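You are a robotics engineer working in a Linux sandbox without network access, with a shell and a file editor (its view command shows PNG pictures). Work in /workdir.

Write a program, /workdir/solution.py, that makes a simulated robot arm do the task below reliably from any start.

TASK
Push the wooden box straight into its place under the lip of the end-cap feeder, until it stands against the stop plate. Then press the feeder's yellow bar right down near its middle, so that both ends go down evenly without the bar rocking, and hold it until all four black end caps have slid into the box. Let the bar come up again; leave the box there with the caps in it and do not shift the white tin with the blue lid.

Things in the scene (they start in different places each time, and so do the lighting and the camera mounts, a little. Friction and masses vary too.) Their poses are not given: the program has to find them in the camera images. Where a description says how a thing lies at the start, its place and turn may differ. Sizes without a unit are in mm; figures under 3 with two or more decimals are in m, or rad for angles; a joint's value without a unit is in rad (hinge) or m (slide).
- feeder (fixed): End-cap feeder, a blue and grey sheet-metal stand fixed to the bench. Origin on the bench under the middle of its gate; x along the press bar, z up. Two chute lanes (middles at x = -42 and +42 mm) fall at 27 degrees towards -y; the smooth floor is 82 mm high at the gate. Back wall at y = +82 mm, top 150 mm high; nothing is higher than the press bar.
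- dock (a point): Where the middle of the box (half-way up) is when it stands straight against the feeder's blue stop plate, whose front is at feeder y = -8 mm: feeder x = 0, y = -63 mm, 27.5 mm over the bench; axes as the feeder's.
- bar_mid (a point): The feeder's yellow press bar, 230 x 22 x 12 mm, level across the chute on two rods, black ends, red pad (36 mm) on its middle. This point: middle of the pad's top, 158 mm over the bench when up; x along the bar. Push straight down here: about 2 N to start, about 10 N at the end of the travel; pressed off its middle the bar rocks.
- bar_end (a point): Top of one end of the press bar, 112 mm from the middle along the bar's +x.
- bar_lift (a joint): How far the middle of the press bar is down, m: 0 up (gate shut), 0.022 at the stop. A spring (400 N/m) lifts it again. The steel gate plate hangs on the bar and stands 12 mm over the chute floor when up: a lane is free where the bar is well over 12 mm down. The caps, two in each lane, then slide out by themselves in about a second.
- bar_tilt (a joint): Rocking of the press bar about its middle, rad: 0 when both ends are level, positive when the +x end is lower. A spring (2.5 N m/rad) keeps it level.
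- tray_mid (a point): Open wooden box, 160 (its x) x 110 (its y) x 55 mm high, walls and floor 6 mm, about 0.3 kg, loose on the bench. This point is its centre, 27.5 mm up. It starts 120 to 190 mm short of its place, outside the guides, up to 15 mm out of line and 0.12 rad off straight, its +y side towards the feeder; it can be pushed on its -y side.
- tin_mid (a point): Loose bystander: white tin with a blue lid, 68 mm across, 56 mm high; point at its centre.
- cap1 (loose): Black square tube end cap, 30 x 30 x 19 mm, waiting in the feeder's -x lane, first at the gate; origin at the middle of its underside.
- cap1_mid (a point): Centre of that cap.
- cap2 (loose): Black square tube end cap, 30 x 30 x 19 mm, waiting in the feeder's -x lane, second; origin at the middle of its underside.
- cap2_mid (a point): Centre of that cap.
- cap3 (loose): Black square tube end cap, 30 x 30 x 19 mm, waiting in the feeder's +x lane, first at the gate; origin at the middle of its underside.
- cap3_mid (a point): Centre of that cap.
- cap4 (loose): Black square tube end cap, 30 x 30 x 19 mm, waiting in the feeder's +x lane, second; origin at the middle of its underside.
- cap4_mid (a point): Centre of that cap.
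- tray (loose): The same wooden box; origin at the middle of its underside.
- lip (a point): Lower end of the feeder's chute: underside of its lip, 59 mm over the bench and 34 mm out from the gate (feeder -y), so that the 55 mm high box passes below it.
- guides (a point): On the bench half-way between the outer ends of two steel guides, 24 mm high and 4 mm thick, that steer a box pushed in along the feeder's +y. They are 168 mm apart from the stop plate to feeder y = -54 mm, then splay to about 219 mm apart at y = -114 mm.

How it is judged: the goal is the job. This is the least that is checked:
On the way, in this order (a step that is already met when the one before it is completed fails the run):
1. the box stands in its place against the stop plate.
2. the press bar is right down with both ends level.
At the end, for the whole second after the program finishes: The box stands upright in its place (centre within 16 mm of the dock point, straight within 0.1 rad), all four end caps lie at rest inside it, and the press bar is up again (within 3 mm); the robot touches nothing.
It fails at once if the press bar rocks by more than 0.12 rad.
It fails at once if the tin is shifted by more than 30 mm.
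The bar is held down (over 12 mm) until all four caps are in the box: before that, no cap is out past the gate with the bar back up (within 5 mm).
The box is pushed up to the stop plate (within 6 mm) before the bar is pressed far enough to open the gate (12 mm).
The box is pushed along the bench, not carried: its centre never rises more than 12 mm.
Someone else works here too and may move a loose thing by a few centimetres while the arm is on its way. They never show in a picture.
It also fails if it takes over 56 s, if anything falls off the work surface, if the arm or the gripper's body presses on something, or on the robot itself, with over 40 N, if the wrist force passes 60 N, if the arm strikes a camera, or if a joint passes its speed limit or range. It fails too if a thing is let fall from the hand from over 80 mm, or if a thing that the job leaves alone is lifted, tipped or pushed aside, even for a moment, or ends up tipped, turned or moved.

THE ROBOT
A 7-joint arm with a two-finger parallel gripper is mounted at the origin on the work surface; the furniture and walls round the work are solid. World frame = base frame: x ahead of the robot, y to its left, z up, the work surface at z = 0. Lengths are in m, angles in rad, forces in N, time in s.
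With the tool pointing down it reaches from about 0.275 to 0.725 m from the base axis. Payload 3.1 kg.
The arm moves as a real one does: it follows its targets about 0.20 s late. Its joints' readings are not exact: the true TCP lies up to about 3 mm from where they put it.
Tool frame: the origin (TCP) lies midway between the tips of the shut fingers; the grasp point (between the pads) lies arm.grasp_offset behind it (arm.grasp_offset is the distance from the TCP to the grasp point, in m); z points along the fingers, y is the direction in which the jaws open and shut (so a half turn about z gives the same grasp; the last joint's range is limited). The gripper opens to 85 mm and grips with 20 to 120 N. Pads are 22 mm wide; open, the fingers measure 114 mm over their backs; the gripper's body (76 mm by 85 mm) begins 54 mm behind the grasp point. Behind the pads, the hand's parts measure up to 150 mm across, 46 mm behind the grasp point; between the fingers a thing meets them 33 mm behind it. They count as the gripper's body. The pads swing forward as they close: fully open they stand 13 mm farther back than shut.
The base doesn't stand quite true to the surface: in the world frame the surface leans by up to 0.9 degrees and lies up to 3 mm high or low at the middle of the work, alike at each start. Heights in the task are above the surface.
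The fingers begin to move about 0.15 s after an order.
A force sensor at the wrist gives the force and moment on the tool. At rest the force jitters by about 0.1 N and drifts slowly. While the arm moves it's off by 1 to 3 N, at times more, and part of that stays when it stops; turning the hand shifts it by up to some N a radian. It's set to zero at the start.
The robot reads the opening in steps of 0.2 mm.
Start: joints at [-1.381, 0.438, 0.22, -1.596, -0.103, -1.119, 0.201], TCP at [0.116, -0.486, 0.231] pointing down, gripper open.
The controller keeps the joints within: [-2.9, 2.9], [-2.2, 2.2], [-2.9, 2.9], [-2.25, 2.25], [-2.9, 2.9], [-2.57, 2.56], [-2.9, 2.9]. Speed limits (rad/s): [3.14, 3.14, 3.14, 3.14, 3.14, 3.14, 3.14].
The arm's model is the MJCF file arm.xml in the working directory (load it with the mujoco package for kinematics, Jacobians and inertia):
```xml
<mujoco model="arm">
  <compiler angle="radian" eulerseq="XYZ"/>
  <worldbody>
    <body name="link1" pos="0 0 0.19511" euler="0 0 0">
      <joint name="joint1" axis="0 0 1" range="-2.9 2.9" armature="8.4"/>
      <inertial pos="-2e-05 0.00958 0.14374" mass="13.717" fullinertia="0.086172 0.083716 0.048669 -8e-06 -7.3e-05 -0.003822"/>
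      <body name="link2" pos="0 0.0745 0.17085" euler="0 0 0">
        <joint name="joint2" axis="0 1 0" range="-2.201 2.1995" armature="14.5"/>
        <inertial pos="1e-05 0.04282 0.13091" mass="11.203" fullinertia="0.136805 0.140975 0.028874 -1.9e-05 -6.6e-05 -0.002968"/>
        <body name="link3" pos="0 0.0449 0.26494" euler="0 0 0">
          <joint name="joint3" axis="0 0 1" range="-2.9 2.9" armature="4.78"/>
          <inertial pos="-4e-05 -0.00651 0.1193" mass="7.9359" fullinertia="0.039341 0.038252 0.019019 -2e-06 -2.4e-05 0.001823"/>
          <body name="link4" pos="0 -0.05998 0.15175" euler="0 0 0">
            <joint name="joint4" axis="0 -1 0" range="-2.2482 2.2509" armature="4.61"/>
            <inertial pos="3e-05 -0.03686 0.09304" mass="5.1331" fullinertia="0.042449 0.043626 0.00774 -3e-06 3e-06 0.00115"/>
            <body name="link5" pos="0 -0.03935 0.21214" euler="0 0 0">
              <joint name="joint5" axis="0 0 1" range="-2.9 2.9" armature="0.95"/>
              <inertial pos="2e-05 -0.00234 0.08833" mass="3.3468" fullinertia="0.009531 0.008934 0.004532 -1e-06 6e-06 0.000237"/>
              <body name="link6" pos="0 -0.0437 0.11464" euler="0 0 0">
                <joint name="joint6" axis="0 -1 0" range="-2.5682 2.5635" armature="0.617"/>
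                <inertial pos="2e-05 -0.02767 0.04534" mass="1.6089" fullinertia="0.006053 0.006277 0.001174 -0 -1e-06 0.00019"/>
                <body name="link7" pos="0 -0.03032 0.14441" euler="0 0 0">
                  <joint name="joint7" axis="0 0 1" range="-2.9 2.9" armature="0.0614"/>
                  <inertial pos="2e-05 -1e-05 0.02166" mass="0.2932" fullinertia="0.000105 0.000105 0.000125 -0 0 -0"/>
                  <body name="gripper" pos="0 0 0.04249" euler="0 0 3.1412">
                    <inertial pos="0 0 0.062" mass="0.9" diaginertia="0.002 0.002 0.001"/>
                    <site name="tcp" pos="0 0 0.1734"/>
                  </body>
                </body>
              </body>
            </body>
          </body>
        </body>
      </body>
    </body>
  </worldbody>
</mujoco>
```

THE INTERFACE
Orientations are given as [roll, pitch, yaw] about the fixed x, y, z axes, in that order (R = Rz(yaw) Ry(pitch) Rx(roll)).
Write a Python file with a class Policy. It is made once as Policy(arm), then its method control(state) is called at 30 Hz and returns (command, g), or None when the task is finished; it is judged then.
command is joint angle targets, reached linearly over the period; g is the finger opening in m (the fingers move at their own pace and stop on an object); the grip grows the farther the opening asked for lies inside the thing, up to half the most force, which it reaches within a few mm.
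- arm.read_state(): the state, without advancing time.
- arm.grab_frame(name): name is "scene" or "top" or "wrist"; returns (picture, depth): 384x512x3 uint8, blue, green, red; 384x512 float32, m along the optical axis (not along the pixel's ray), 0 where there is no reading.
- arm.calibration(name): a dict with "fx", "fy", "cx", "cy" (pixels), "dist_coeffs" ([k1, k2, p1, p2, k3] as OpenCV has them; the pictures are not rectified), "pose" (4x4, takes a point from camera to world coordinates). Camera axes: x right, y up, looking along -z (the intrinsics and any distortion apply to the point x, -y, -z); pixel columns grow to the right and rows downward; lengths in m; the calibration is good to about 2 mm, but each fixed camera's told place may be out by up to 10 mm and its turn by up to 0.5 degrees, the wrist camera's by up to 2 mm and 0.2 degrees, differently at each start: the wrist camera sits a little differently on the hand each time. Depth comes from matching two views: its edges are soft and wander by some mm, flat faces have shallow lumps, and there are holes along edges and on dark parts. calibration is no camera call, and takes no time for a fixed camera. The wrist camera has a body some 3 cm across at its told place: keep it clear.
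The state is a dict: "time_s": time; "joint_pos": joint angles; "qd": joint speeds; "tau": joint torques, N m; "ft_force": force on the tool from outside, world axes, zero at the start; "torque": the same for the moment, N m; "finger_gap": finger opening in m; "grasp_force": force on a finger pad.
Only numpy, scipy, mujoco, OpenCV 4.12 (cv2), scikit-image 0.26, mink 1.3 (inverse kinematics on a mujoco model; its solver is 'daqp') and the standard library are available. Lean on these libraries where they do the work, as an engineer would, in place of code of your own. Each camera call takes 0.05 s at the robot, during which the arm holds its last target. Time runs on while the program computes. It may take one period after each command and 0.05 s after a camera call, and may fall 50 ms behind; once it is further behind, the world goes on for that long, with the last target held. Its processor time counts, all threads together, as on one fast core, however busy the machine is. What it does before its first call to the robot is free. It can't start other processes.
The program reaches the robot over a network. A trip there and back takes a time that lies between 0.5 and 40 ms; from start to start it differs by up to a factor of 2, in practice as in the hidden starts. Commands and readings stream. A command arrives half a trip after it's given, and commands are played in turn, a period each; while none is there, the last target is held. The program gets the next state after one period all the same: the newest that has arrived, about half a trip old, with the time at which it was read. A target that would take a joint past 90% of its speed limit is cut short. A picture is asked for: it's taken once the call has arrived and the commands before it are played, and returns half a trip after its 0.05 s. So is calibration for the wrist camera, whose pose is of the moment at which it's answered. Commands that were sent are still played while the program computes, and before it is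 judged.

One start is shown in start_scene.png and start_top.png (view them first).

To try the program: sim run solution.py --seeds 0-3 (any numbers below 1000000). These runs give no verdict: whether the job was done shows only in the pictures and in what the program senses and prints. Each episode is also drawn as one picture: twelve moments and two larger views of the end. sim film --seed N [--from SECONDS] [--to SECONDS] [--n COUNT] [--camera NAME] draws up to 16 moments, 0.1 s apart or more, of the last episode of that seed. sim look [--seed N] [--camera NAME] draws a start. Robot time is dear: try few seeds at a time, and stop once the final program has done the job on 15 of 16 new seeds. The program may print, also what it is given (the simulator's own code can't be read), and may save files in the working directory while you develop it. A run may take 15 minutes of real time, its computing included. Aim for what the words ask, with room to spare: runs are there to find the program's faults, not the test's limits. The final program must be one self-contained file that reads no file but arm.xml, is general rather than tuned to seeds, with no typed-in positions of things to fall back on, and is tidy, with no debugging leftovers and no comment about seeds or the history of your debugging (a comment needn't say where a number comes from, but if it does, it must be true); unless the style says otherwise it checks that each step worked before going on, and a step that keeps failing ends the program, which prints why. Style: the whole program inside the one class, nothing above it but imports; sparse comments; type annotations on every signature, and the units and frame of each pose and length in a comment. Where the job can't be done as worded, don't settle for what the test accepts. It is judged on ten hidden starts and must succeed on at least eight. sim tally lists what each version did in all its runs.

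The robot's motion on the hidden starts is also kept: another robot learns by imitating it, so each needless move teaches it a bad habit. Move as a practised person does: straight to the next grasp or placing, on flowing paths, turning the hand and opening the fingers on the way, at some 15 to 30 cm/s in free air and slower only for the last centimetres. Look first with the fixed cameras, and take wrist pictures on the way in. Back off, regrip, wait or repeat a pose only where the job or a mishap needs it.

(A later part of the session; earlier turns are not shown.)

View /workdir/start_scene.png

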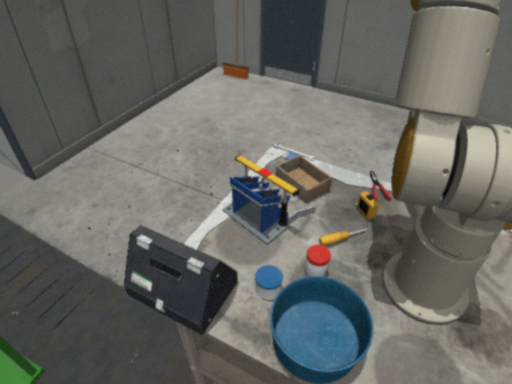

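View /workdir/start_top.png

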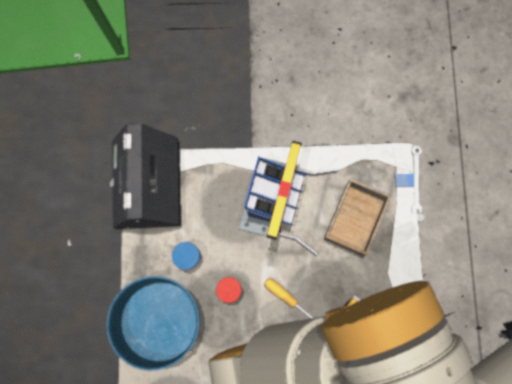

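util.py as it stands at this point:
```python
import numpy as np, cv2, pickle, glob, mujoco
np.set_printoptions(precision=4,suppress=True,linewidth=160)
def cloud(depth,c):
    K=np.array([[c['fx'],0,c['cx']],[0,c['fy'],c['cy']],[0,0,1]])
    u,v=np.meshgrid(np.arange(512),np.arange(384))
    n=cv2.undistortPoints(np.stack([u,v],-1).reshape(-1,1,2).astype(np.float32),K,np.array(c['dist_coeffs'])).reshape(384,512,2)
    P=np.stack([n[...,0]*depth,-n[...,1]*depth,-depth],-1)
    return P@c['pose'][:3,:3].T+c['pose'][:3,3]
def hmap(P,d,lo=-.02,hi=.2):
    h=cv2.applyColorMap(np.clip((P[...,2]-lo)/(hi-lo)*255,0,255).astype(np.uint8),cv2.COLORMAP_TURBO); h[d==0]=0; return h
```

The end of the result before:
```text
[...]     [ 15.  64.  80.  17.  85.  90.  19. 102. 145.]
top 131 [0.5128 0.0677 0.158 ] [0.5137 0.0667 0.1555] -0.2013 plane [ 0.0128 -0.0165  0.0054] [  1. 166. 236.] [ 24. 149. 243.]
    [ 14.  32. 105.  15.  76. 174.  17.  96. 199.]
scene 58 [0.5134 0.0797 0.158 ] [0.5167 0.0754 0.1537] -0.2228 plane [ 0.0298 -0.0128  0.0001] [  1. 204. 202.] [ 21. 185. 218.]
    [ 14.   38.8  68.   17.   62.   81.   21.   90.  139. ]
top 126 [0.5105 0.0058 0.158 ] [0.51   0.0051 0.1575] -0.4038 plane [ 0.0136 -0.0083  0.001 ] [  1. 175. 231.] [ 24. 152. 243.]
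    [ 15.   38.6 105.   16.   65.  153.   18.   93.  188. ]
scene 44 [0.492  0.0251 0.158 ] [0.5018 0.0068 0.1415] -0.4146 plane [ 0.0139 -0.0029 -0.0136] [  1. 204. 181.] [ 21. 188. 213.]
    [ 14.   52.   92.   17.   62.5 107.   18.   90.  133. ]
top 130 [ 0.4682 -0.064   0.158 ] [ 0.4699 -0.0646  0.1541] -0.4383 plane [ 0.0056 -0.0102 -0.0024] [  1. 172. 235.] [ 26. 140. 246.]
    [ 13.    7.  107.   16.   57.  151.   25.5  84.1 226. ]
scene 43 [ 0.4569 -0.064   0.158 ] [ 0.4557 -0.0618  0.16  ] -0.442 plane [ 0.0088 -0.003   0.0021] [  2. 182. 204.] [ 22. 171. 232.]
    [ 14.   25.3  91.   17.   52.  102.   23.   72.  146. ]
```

```bash
cd /workdir; cat > probe2.py <<'E'
import numpy as np, pickle, os, time, cv2, mujoco, mink
class Policy:
    def __init__(s, arm):
        s.arm=arm; s.m=mujoco.MjModel.from_xml_path('arm.xml'); s.cfg=mink.Configuration(s.m); s.fkc=mink.Configuration(s.m)
        s.task=mink.FrameTask('tcp','site',1.0,0.3,lm_damping=1e-3); s.post=mink.PostureTask(s.m,cost=3e-3)
        s.g=s.run(); s.log=[]; s.pics=[]; s.grip=.085; s.v=np.zeros(5); s.W=np.array([1,1,1,.1,.1])
    def fk(s,q):
        s.fkc.update(q); return s.fkc.get_transform_frame_to_world('tcp','site').as_matrix()
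    def control(s, st):
        s.st=st
        r=next(s.g,None)
        if r is None:
            pickle.dump(dict(log=s.log,pics=s.pics),open(f'data/q{os.getpid()}.pkl','wb')); print(os.getpid())
        else: s.log.append((st,s.p.copy(),r[0]))
        return r
    def pic(s,n):
        a=s.arm; s0=a.read_state(); im,dp=a.grab_frame(n); s1=a.read_state(); c=a.calibration(n); s2=a.read_state()
        s.pics.append((n,im,dp,c,s0,s1,s2)); return im,dp,c
    def cmd(s):
        x,y,z,ps,al=s.p; f=np.array([np.cos(ps),np.sin(ps),0]); e=np.array([0,0,1.])
        X=f*np.cos(al)+e*np.sin(al); Z=f*np.sin(al)-e*np.cos(al)
        s.task.set_target(mink.SE3.from_rotation_and_translation(mink.SO3.from_matrix(np.c_[X,np.cross(Z,X),Z]),s.p[:3]))
        for _ in range(2): s.cfg.integrate_inplace(mink.solve_ik(s.cfg,[s.task,s.post],1/30,'daqp',damping=1e-5),1/30)
        return s.cfg.q.copy(),s.grip
    def go(s,goal,speed,within=5e-4,acc=.8,stop=None):
        while True:
            e=(goal-s.p)*s.W; d=np.linalg.norm(e)
            if d<within or (stop and stop()): return
            dv=e/d*min(speed,np.sqrt(acc*d),d*10)-s.v
            s.v=s.v+dv*min(1,acc/30/(np.linalg.norm(dv)+1e-9)); s.p=s.p+s.v/s.W/30
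            yield s.cmd()
    def hold(s,n):
        s.v*=0
        for _ in range(n): yield s.cmd()
    def run(s):
        q=s.st['joint_pos']; s.cfg.update(q); s.post.set_target(q); T=s.fk(q)
        s.p=np.r_[T[:3,3],np.arctan2(T[1,0],T[0,0]),0]
        s.pic('wrist')
        im,dp,c=s.pic('top')
        K=np.array([[c['fx'],0,c['cx']],[0,c['fy'],c['cy']],[0,0,1]]);u,v=np.meshgrid(np.arange(512),np.arange(384))
        n=cv2.undistortPoints(np.stack([u,v],-1).reshape(-1,1,2).astype(np.float32),K,np.array(c['dist_coeffs'])).reshape(384,512,2)
        P=np.stack([n[...,0]*dp,-n[...,1]*dp,-dp],-1)@c['pose'][:3,:3].T+c['pose'][:3,3]
        H,S,V=cv2.split(cv2.cvtColor(im,cv2.COLOR_BGR2HSV)); hi=abs(P[...,2]-.155)<.03
        pad=np.median(P[hi&((H<8)|(H>170))&(S>120)],0)
        Y=P[hi&(H>18)&(H<35)&(S>110)];Y=Y[np.linalg.norm(Y-pad,axis=1)<.125][:,:2]
        u=np.linalg.svd(Y-Y.mean(0),full_matrices=False)[2][0];u*=np.sign(u[0]); w=np.array([-u[1],u[0]]); yaw=np.arctan2(w[1],w[0])
        L=(P[(P[...,2]>.022)&(P[...,2]<.07)][:,:2]-pad[:2])@np.c_[u,w]; L=L[(abs(L[:,0])<.12)&(L[:,1]<-.12)&(L[:,1]>-.34)]
        bx,by=cv2.minAreaRect(L.astype(np.float32))[0]; print(pad,yaw,bx,by)
        pose=lambda x,y,z,al=.42,t=0:np.r_[pad[:2]+u*x+w*y,z,yaw+t,al]
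        for wi in (.12,.03):
            yield from s.go(pose(bx,by-.11,.15),.3,wi); s.pic('wrist')
        yield from s.go(pose(bx,by-.10,.07),.2,.02); s.pic('wrist')
        yield from s.go(pose(bx,by-.09,.018),.2); yield from s.hold(12); s.pic('wrist'); s.pic('top')
        f0=s.st['ft_force'].copy(); big=lambda lim:(lambda:np.linalg.norm(s.st['ft_force']-f0)>lim)
        yield from s.go(pose(0,-.19,.018),.06,.01,stop=big(10)); s.pic('wrist')
        yield from s.go(pose(0,-.15,.018),.04,.003,stop=big(10)); s.pic('wrist')
        yield from s.go(pose(0,-.10,.018),.012,stop=big(8)); yield from s.hold(15); s.pic('wrist')
        yield from s.go(s.p+np.r_[-w*.03,.04,0,0],.15,.02); s.grip=0
        yield from s.go(pose(0,-.09,.21,.1,-.8),.25,.04); s.pic('wrist')
        yield from s.go(pose(0,0,.2,0,-np.pi/2),.25,.01); s.pic('wrist'); yield from s.hold(15); s.pic('wrist')
        f0=s.st['ft_force'].copy()
        yield from s.go(pose(0,0,.12,0,-np.pi/2),.015,stop=big(13))
        for _ in range(4): yield from s.hold(10); s.pic('wrist')
        yield from s.go(pose(0,0,.2,0,-np.pi/2),.1); yield from s.hold(12); s.pic('wrist')
E
sim run probe2.py --seeds 0-1
```

```text
seed 0: ran (18.21 s, 0.05 s of it while the program computed)
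  peaks (forces smoothed over 0.04 s; joint_speed as a share of its limit): {'wrist_N': 59.98, 'joint_speed': 0.7}
  printed:
    [ 0.46939373 -0.06393502  0.15625706] 1.1416498732034064 -0.007342211902141571 -0.22940635681152344
    1096
seed 1: ran (20.16 s)
  peaks (forces smoothed over 0.04 s; joint_speed as a share of its limit): {'wrist_N': 52.42, 'joint_speed': 0.65}
  printed:
    [0.5095502  0.09243833 0.15451058] 1.439163577664247 0.005763888359069824 -0.19217151403427124
    1097
seed 0 drawn, picture: /workdir/pics/film_6_0.png
seed 1 drawn, picture: /workdir/pics/film_6_1.png
2 run
```

```bash
cd /workdir; python -c "import matplotlib; print(matplotlib.__version__)"; cat > t2.py <<'E'
from util import *
import sys
m=mujoco.MjModel.from_xml_path('arm.xml');D=mujoco.MjData(m)
def fk(q):
    D.qpos[:]=q;mujoco.mj_kinematics(m,D);T=np.eye(4);T[:3,:3]=D.site_xmat[0].reshape(3,3);T[:3,3]=D.site_xpos[0];return T
if __name__=='__main__':
  d=pickle.load(open(sys.argv[1],'rb'))
  for i,(st,p,q) in enumerate(d['log']):
    T=fk(st['joint_pos'])
    if i%4==0 or np.linalg.norm(st['ft_force'])>12: print(i,round(st['time_s'],2),p[:3]*1000//.1/10,((T[:3,3]-p[:3])*1000).round(1),st['ft_force'].round(1),round(st['finger_gap'],3))
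  t=[]
  for n,im,dp,c,s0,s1,s2 in d['pics']:
    print(n,s0['time_s'],s1['time_s'],s2['time_s'],(np.linalg.inv(fk(s2['joint_pos']))@c['pose'])[:3,3])
    t.append(im)
  while len(t)%4:t.append(t[0]*0)
  cv2.imwrite('pics/m.png',np.vstack([np.hstack(t[i:i+4]) for i in range(0,len(t),4)]))
E
python t2.py data/q1096.pkl
```

View /workdir/pics/m.png

View /workdir/pics/film_6_0.png

```text
0 0.0 [ 116.2 -483.1  229.1] [-0.5 -0.3  0.2] [0. 0. 0.] 0.085
4 0.26 [ 123.5 -479.1  226.4] [-7.9 -4.3  3.2] [-0.2  0.2 -0.1] 0.085
8 0.39 [ 139.  -470.5  220.4] [-22.4 -11.5   7.8] [-2.1 -0.4  0.7] 0.085
12 0.53 [ 161.5 -458.1  211.7] [-35.2 -18.1  12.3] [-0.8 -0.1 -1.6] 0.085
16 0.66 [ 184.8 -445.2  202.7] [-41.8 -22.2  15.1] [-1.7  0.3  0.2] 0.085
20 0.79 [ 208.1 -432.3  193.7] [-40.  -21.5  16.1] [-1.1  0.9 -1.2] 0.085
24 0.93 [ 231.4 -419.4  184.7] [-40.6 -21.1  16.3] [-1.2 -0.5 -1.6] 0.085
28 1.06 [ 254.7 -406.5  175.7] [-41.6 -21.3  17. ] [-1.5  1.4 -1. ] 0.085
32 1.27 [ 276.6 -394.4  167.3] [-31.4 -16.1  12.6] [-1.5  0.3 -1.4] 0.085
36 1.4 [ 294.3 -384.6  160.4] [-33.2 -15.9  13.5] [-1.6  1.5 -0.9] 0.085
40 1.53 [ 307.7 -377.1  154.4] [-27.4 -13.2  11.8] [-2.  -0.  -1.1] 0.085
44 1.73 [ 316.5 -371.2  139.2] [-15.4  -7.7  18.4] [-0.3 -0.4 -0.2] 0.085
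48 1.87 [ 320.4 -367.   114.5] [-10.9  -7.5  35.4] [-0.3 -1.6  0.4] 0.085
52 2.0 [ 323.  -363.8   92.3] [-5.7 -7.5 41.1] [ 0.3 -2.4  0.7] 0.085
56 2.2 [ 325.2 -360.1   69.9] [-4.8 -4.2 30.8] [-1.9 -1.3 -1.4] 0.085
60 2.33 [ 327.3 -356.1   45.8] [-4.  -7.7 40.5] [-0.2 -0.2  0.4] 0.085
64 2.47 [ 328.8 -353.2   28.9] [-5.4 -8.7 36. ] [-1.3 -0.8 -0.5] 0.085
68 2.6 [ 329.6 -351.8   20.3] [-3.8 -6.6 24.4] [-1.2 -1.9 -1. ] 0.085
72 2.73 [ 329.7 -351.5   18.4] [-2.4 -3.9 11.4] [-0.5 -0.7 -2. ] 0.085
76 2.87 [ 329.7 -351.5   18.4] [-1.  -1.6  3.9] [-1.  -1.5 -0.6] 0.085
80 3.0 [ 329.7 -351.5   18.4] [-0.2 -1.   1.5] [-1.  -1.6 -0.5] 0.085
84 3.13 [ 329.7 -351.5   18.4] [-0.  -0.7  0.8] [-0.8 -1.1 -0.7] 0.085
88 3.39 [ 332.8 -345.6   18.4] [-3.1 -6.1  0.2] [-0.9 -1.3 -0.3] 0.085
92 3.52 [ 336.6 -338.5   18.4] [ -5.8 -10.7  -0.5] [-0.6 -1.5 -0.8] 0.085
96 3.66 [ 340.3 -331.4   18.3] [ -7.7 -10.1  -2.4] [-1.4 -1.5 -1.3] 0.085
100 3.79 [ 344.  -324.3   18.3] [ -7.4 -11.   -1.7] [-0.9 -1.7 -0.2] 0.085
104 3.92 [ 347.8 -317.3   18.3] [ -6.7 -11.9  -0.6] [-1.3 -1.  -0.7] 0.085
108 4.06 [ 351.5 -310.2   18.2] [ -6.7 -12.2  -0.2] [-0.9 -1.4  0.2] 0.085
112 4.19 [ 355.2 -303.1   18.2] [ -6.6 -12.4  -0.1] [-0.6 -1.9 -0.4] 0.085
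116 4.33 [ 359.  -296.    18.2] [ -6.5 -12.5   0. ] [-1.5 -1.2 -0.6] 0.085
120 4.46 [ 362.7 -289.    18.2] [ -6.5 -12.5   0.1] [-0.4 -0.9 -0.8] 0.085
124 4.59 [ 366.5 -281.9   18.1] [ -6.4 -12.7   0.1] [-0.5 -2.1 -1. ] 0.085
128 4.72 [ 370.2 -274.8   18.1] [ -6.5 -12.7   0.1] [-0.9 -2.  -0.3] 0.085
132 4.86 [ 373.9 -267.7   18.1] [ -6.6 -12.6   0.1] [-1.1 -2.6 -0.1] 0.085
136 4.99 [ 377.7 -260.7   18. ] [ -6.5 -12.6   0.1] [-0.7 -2.3  0.6] 0.085
140 5.12 [ 381.4 -253.6   18. ] [ -6.5 -12.5   0.1] [-2.6 -2.3  0.1] 0.085
144 5.26 [ 385.1 -246.5   18. ] [ -6.5 -12.5   0.1] [-1.3 -2.8  1. ] 0.085
148 5.46 [ 387.8 -241.1   18. ] [-3.6 -7.4  0.1] [-1.6 -2.   0.6] 0.085
152 5.59 [ 390.  -236.3   18. ] [-3.9 -8.2  0. ] [-2.2 -2.   0.9] 0.085
156 5.72 [ 392.3 -231.5   18. ] [-3.9 -8.6  0. ] [-0.8 -2.8  1.2] 0.085
160 5.86 [ 394.6 -226.6   18. ] [-4.  -8.6  0. ] [-1.3 -2.3  0.6] 0.085
164 5.99 [ 396.8 -221.8   18. ] [-3.9 -8.5  0. ] [-0.8 -1.6  0.9] 0.085
168 6.12 [ 399.1 -217.    18. ] [-4.3 -8.5 -0.1] [-3.2 -2.6  1.4] 0.085
172 6.26 [ 401.4 -212.2   18. ] [-5.7 -8.5 -0.3] [-7.5 -4.1  2.2] 0.085
173 6.29 [ 401.4 -212.2   18. ] [-5.4 -7.4 -0.4] [-10.7  -7.2   4. ] 0.085
176 6.47 [ 401.4 -212.2   18. ] [ 0.  -1.2  0.3] [-0.9 -0.9 -0.1] 0.085
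180 6.6 [ 401.4 -212.2   18. ] [ 0.  -0.2  0.1] [-1.8 -2.1  0.4] 0.085
184 6.73 [ 401.4 -212.2   18. ] [ 0.  -0.1  0. ] [-1.8 -2.   0.8] 0.085
188 6.87 [ 401.2 -212.7   18.7] [ 0.2  0.4 -0.7] [-2.  -2.   0.7] 0.085
192 7.08 [ 398.1 -219.4   28.6] [  3.3   7.2 -10.6] [-1.9 -1.9  0.2] 0.085
196 7.21 [ 393.2 -230.    44. ] [  8.5  18.5 -22.3] [ 0.1 -0.3 -0.6] 0.085
200 7.34 [ 391.9 -233.    61.5] [  4.8  13.4 -28.4] [ 0.3 -2.  -0.2] 0.085
204 7.47 [ 395.5 -225.1   83.6] [ -1.6  -3.4 -35.8] [-1.4 -1.3 -0.6] 0.076
208 7.61 [ 402.5 -209.7  108.4] [ -8.1 -21.6 -40.4] [-1.4 -2.8 -1.2] 0.057
212 7.74 [ 409.7 -194.1  133.2] [-13.  -27.6 -43.5] [-2.  -0.8 -0.3] 0.037
216 7.88 [ 416.9 -178.5  158. ] [-16.5 -28.2 -45.4] [-1.2  0.5  0.4] 0.016
220 8.01 [ 423.1 -165.1  179.4] [-13.7 -26.8 -42.1] [-1.7 -1.9 -0.8] 0.0
224 8.21 [ 429.5 -151.   193.9] [ -7.7 -16.6 -21.7] [-2.5  1.6  1.5] 0.0
228 8.34 [ 439.  -130.3  198.4] [-14.2 -28.1 -13.9] [-2.3 -2.2  1.1] 0.0
232 8.47 [ 449.4 -107.6  198.9] [-17.7 -36.2  -5. ] [-2.7 -1.6  1.1] 0.0
236 8.61 [458.  -88.8 199.4] [-16.1 -34.5   1.2] [-1.  -1.9 -1. ] 0.0
240 8.74 [464.2 -75.1 199.7] [-12.8 -26.8   2.3] [0.5 0.1 0.6] 0.0
244 8.94 [466.5 -70.2 199.8] [-3.9 -7.3  2.7] [-2.  -0.5 -0.4] 0.0
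248 9.07 [466.5 -70.2 199.8] [-0.5  0.2  2.7] [-0.9 -0.3  0.3] 0.0
252 9.21 [466.5 -70.2 199.8] [-0.2  0.7  2.5] [-1.3 -0.7 -0.3] 0.0
256 9.34 [466.5 -70.2 199.8] [-0.2 -0.1  1.2] [-0.6 -0.  -0.1] 0.0
260 9.54 [466.5 -70.1 198.3] [-0.2 -0.1  1.8] [-0.8 -0.2 -0.3] 0.0
264 9.68 [466.6 -69.9 196.3] [-0.4 -0.3  3.2] [-0.9 -0.6  0.3] 0.0
268 9.81 [466.7 -69.8 194.3] [-1.  -0.6  3.8] [-1.1 -0.5  0.1] 0.0
272 9.94 [466.8 -69.6 192.4] [ 0.6 -0.4  4.3] [-1.   0.1 -0.1] 0.0
276 10.07 [466.8 -69.5 190.4] [ 1.2 -0.4  4.4] [-1.   0.3 -0. ] 0.0
280 10.21 [466.9 -69.3 188.4] [ 0.3 -0.3  3.8] [-1.3  0.1 -0.2] 0.0
284 10.34 [467.  -69.2 186.4] [ 0.1 -0.3  3.7] [-0.9 -0.4 -0.2] 0.0
288 10.47 [467.  -69.  184.4] [ 0.  -0.3  3.6] [-0.6 -0.1  0.1] 0.0
292 10.61 [467.1 -68.9 182.4] [-0.  -0.3  3.5] [-0.9 -0.5 -0.1] 0.0
296 10.74 [467.2 -68.7 180.4] [-0.1 -0.3  3.5] [-0.7 -0.5  0.3] 0.0
300 10.88 [467.3 -68.6 178.4] [-0.1 -0.3  3.5] [-1.1 -0.3  0.1] 0.0
304 11.01 [467.3 -68.4 176.5] [-0.1 -0.3  3.5] [-0.8 -0.2 -0.1] 0.0
308 11.14 [467.4 -68.2 174.5] [-0.1 -0.3  3.5] [-1.5 -0.3  0.1] 0.0
312 11.28 [467.5 -68.1 172.5] [-0.1 -0.3  3.5] [-1.5 -0.2  0.1] 0.0
316 11.41 [467.5 -67.9 170.5] [-0.1 -0.3  3.5] [-0.8 -0.6 -0.4] 0.0
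320 11.54 [467.6 -67.8 168.5] [-0.1 -0.3  3.5] [-0.9 -0.3 -0.4] 0.0
324 11.68 [467.7 -67.6 166.5] [-0.1 -0.3  3.5] [-1.  -0.6  0.2] 0.0
328 11.81 [467.8 -67.5 164.5] [-0.1 -0.3  3.5] [-1.  -0.2  0.1] 0.0
332 11.94 [467.8 -67.3 162.5] [-0.1 -0.3  3.5] [-0.4 -0.1 -0.1] 0.0
336 12.07 [467.9 -67.2 160.6] [-0.1 -0.3  3.5] [-0.7  0.1 -0.2] 0.0
340 12.21 [468.  -67.  158.6] [-0.1 -0.3  3.5] [-1.  -0.4  0.2] 0.0
344 12.34 [468.  -66.8 156.6] [-0.1 -0.3  3.5] [-0.9  0.2  0.1] 0.0
348 12.47 [468.1 -66.7 154.6] [-0.1 -0.5  3.6] [-1.7 -0.2  2.7] 0.0
352 12.61 [468.2 -66.5 152.6] [-0.1 -0.6  3.6] [-1.6 -0.8  3.3] 0.0
356 12.74 [468.2 -66.4 150.6] [-0.1 -0.8  3.7] [-1.7 -2.3  4.3] 0.0
360 12.88 [468.3 -66.2 148.6] [-0.2 -0.9  3.7] [-2.  -3.1  4.9] 0.0
364 13.01 [468.4 -66.1 146.6] [-0.2 -1.   3.7] [-1.7 -4.9  5.7] 0.0
368 13.14 [468.5 -65.9 144.7] [-0.2 -1.1  3.7] [-1.9 -5.1  6.1] 0.0
372 13.28 [468.5 -65.8 142.7] [-0.2 -1.1  3.7] [-2.5 -4.5  6.5] 0.0
376 13.41 [468.6 -65.6 140.7] [-0.1 -1.   3.8] [-2.5 -3.8  7.7] 0.0
380 13.54 [468.7 -65.4 138.7] [-0.1 -1.   3.9] [-2.9 -3.7  8.6] 0.0
384 13.68 [468.7 -65.3 136.7] [-0.1 -1.1  3.9] [-2.7 -4.3  9.6] 0.0
388 13.81 [468.8 -65.1 134.7] [-0.2 -1.3  3.9] [-3.4 -4.8 10.4] 0.0
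389 13.84 [468.8 -65.1 134.2] [-0.2 -1.3  4. ] [-3.3 -5.  10.5] 0.0
390 13.88 [468.9 -65.1 133.7] [-0.2 -1.3  4. ] [-3.5 -4.6 10.7] 0.0
391 13.91 [468.9 -65.1 133.7] [-0.1 -1.4  3.7] [-6.  -3.1 22.7] 0.0
392 13.94 [468.9 -65.1 133.7] [-0.1 -1.4  3.6] [-7.  -2.3 28.8] 0.0
393 13.97 [468.9 -65.1 133.7] [ 0.  -1.4  3.5] [-9.1 -2.  35.9] 0.0
394 14.01 [468.9 -65.1 133.7] [ 0.  -1.5  3.4] [-10.2  -0.4  42.6] 0.0
395 14.04 [468.9 -65.1 133.7] [ 0.1 -1.5  3.3] [-11.1  -0.1  47. ] 0.0
396 14.07 [468.9 -65.1 133.7] [ 0.1 -1.5  3.3] [-11.8   0.1  50.5] 0.0
397 14.11 [468.9 -65.1 133.7] [ 0.1 -1.5  3.2] [-12.5   0.6  53.4] 0.0
398 14.14 [468.9 -65.1 133.7] [ 0.1 -1.5  3.2] [-12.8   0.6  54.7] 0.0
399 14.18 [468.9 -65.1 133.7] [ 0.1 -1.5  3.2] [-13.2   0.8  55.8] 0.0
400 14.21 [468.9 -65.1 133.7] [ 0.1 -1.5  3.2] [-13.3   0.8  57. ] 0.0
401 14.24 [468.9 -65.1 133.7] [ 0.1 -1.5  3.2] [-13.5   0.9  57.4] 0.0
402 14.34 [468.9 -65.1 133.7] [ 0.1 -1.5  3.1] [-13.9   1.   58.2] 0.0
403 14.38 [468.9 -65.1 133.7] [ 0.2 -1.5  3.1] [-13.9   1.   58.4] 0.0
404 14.41 [468.9 -65.1 133.7] [ 0.1 -1.5  3.1] [-14.    1.1  58.4] 0.0
405 14.44 [468.9 -65.1 133.7] [ 0.2 -1.5  3.1] [-13.9   1.1  58.5] 0.0
406 14.47 [468.9 -65.1 133.7] [ 0.1 -1.5  3.1] [-13.9   1.1  58.6] 0.0
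407 14.51 [468.9 -65.1 133.7] [ 0.2 -1.5  3.2] [-13.9   1.3  58.7] 0.0
408 14.54 [468.9 -65.1 133.7] [ 0.2 -1.5  3.1] [-14.    1.1  58.6] 0.0
409 14.57 [468.9 -65.1 133.7] [ 0.2 -1.5  3.1] [-13.9   1.1  58.7] 0.0
410 14.61 [468.9 -65.1 133.7] [ 0.1 -1.5  3.1] [-14.    1.1  58.6] 0.0
411 14.64 [468.9 -65.1 133.7] [ 0.2 -1.5  3.1] [-14.    1.   58.5] 0.0
412 14.75 [468.9 -65.1 133.7] [ 0.2 -1.5  3.1] [-14.1   1.   58.7] 0.0
413 14.78 [468.9 -65.1 133.7] [ 0.2 -1.5  3.1] [-14.1   1.2  58.7] 0.0
414 14.82 [468.9 -65.1 133.7] [ 0.1 -1.5  3.1] [-14.    1.1  58.6] 0.0
415 14.85 [468.9 -65.1 133.7] [ 0.2 -1.5  3.1] [-14.    1.   58.7] 0.0
416 14.88 [468.9 -65.1 133.7] [ 0.2 -1.5  3.1] [-14.1   1.1  58.6] 0.0
417 14.92 [468.9 -65.1 133.7] [ 0.2 -1.5  3.1] [-13.9   1.   58.6] 0.0
418 14.95 [468.9 -65.1 133.7] [ 0.2 -1.5  3.1] [-14.1   1.1  58.5] 0.0
419 14.98 [468.9 -65.1 133.7] [ 0.1 -1.5  3.1] [-14.1   1.2  58.6] 0.0
420 15.02 [468.9 -65.1 133.7] [ 0.2 -1.5  3.1] [-14.2   1.1  58.7] 0.0
421 15.05 [468.9 -65.1 133.7] [ 0.2 -1.5  3.1] [-13.9   1.1  58.7] 0.0
422 15.16 [468.9 -65.1 133.7] [ 0.2 -1.5  3.1] [-14.    1.2  58.6] 0.0
423 15.19 [468.9 -65.1 133.7] [ 0.1 -1.5  3.1] [-14.    1.3  58.6] 0.0
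424 15.22 [468.9 -65.1 133.7] [ 0.2 -1.5  3.1] [-14.1   1.2  58.8] 0.0
425 15.26 [468.9 -65.1 133.7] [ 0.2 -1.5  3.1] [-14.1   1.1  58.7] 0.0
426 15.29 [468.9 -65.1 133.7] [ 0.2 -1.5  3.1] [-14.1   1.3  58.6] 0.0
427 15.32 [468.9 -65.1 133.7] [ 0.1 -1.5  3.1] [-14.    1.1  58.6] 0.0
428 15.36 [468.9 -65.1 133.7] [ 0.2 -1.5  3.1] [-14.    1.1  58.7] 0.0
429 15.39 [468.9 -65.1 133.7] [ 0.2 -1.5  3.1] [-14.1   1.1  58.6] 0.0
430 15.43 [468.9 -65.1 133.7] [ 0.1 -1.5  3.1] [-13.9   1.1  58.8] 0.0
431 15.46 [468.9 -65.  134.6] [ 0.1 -1.5  2.2] [-13.9   1.2  58.8] 0.0
432 15.56 [468.9 -65.  136.4] [ 0.1 -1.6  0.5] [-14.1   1.   58.7] 0.0
433 15.59 [468.9 -65.  139.1] [ 0.1 -1.6 -2.2] [-14.2   1.1  58.8] 0.0
434 15.62 [468.9 -64.9 142.4] [ 0.1 -1.6 -5.5] [-13.9   1.2  58.6] 0.0
435 15.66 [468.9 -64.9 145.7] [ 0.1 -1.7 -8.9] [-14.    1.1  58.5] 0.0
436 15.69 [469.  -64.8 149.1] [  0.   -1.8 -12.2] [-14.1   1.1  58.6] 0.0
437 15.72 [469.  -64.8 152.4] [  0.   -1.8 -15.5] [-13.8   0.9  58.5] 0.0
438 15.76 [469.  -64.7 155.7] [ -0.1  -1.8 -18.7] [-9.4 -1.4 49.3] 0.0
439 15.79 [469.  -64.6 159.1] [ -0.4  -1.7 -21.6] [-1.8 -6.7 24.1] 0.0
440 15.82 [469.1 -64.6 162.4] [ -0.7  -1.4 -24.3] [ 3.1 -8.2  8.7] 0.0
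444 15.96 [469.2 -64.4 175.7] [ -1.5   0.1 -27.6] [ 1.1 -5.   5.2] 0.0
448 16.09 [469.3 -64.2 189. ] [ -2.3   1.4 -28.3] [-0.1  0.1 -0.1] 0.0
452 16.23 [469.3 -64.  197.6] [ -1.2   1.3 -21.5] [-0.3 -0.4 -0.3] 0.0
456 16.36 [469.3 -64.  199.5] [ 0.1  0.2 -9.5] [-0.3 -0.9  0.2] 0.0
460 16.49 [469.3 -64.  199.5] [ 0.1 -0.2 -3. ] [-0.7  0.   0.2] 0.0
464 16.62 [469.3 -64.  199.5] [-0.3 -0.2 -1.2] [-0.9  0.  -0.2] 0.0
468 16.76 [469.3 -64.  199.5] [-0.3 -0.1 -0.6] [-1.   0.2 -0.1] 0.0
wrist 0.0 0.0583 0.0667 [ 0.0691  0.0056 -0.1438]
top 0.0667 0.125 0.125 [-0.4748 -0.2549 -1.1781]
wrist 1.0917 1.1583 1.1667 [ 0.0681  0.0068 -0.1446]
wrist 1.5333 1.6 1.6 [ 0.0691  0.0056 -0.1438]
wrist 2.0667 2.125 2.1333 [ 0.0691  0.0056 -0.1438]
wrist 3.1667 3.225 3.2333 [ 0.0691  0.0056 -0.1438]
top 3.2333 3.2917 3.2917 [ 0.8552 -0.2276 -1.1426]
wrist 5.325 5.3833 5.3917 [ 0.0686  0.0056 -0.144 ]
wrist 6.2917 6.3583 6.3667 [ 0.0687  0.0054 -0.1439]
wrist 6.8667 6.9333 6.9417 [ 0.0691  0.0056 -0.1438]
wrist 8.075 8.1417 8.1417 [ 0.0691  0.0056 -0.1438]
wrist 8.8417 8.9 8.9083 [ 0.0691  0.0056 -0.1438]
wrist 9.4083 9.4667 9.475 [ 0.0691  0.0056 -0.1438]
wrist 14.2417 14.3 14.3083 [ 0.0691  0.0056 -0.1438]
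wrist 14.6417 14.7083 14.7167 [ 0.0691  0.0056 -0.1438]
wrist 15.05 15.1167 15.125 [ 0.0691  0.0056 -0.1438]
wrist 15.4583 15.525 15.525 [ 0.0691  0.0056 -0.1438]
wrist 16.7917 16.85 16.8583 [ 0.0691  0.0056 -0.1438]
Traceback (most recent call last):
  File "<string>", line 1, in <module>
    import matplotlib; print(matplotlib.__version__)
    ^^^^^^^^^^^^^^^^^
ModuleNotFoundError: No module named 'matplotlib'
```

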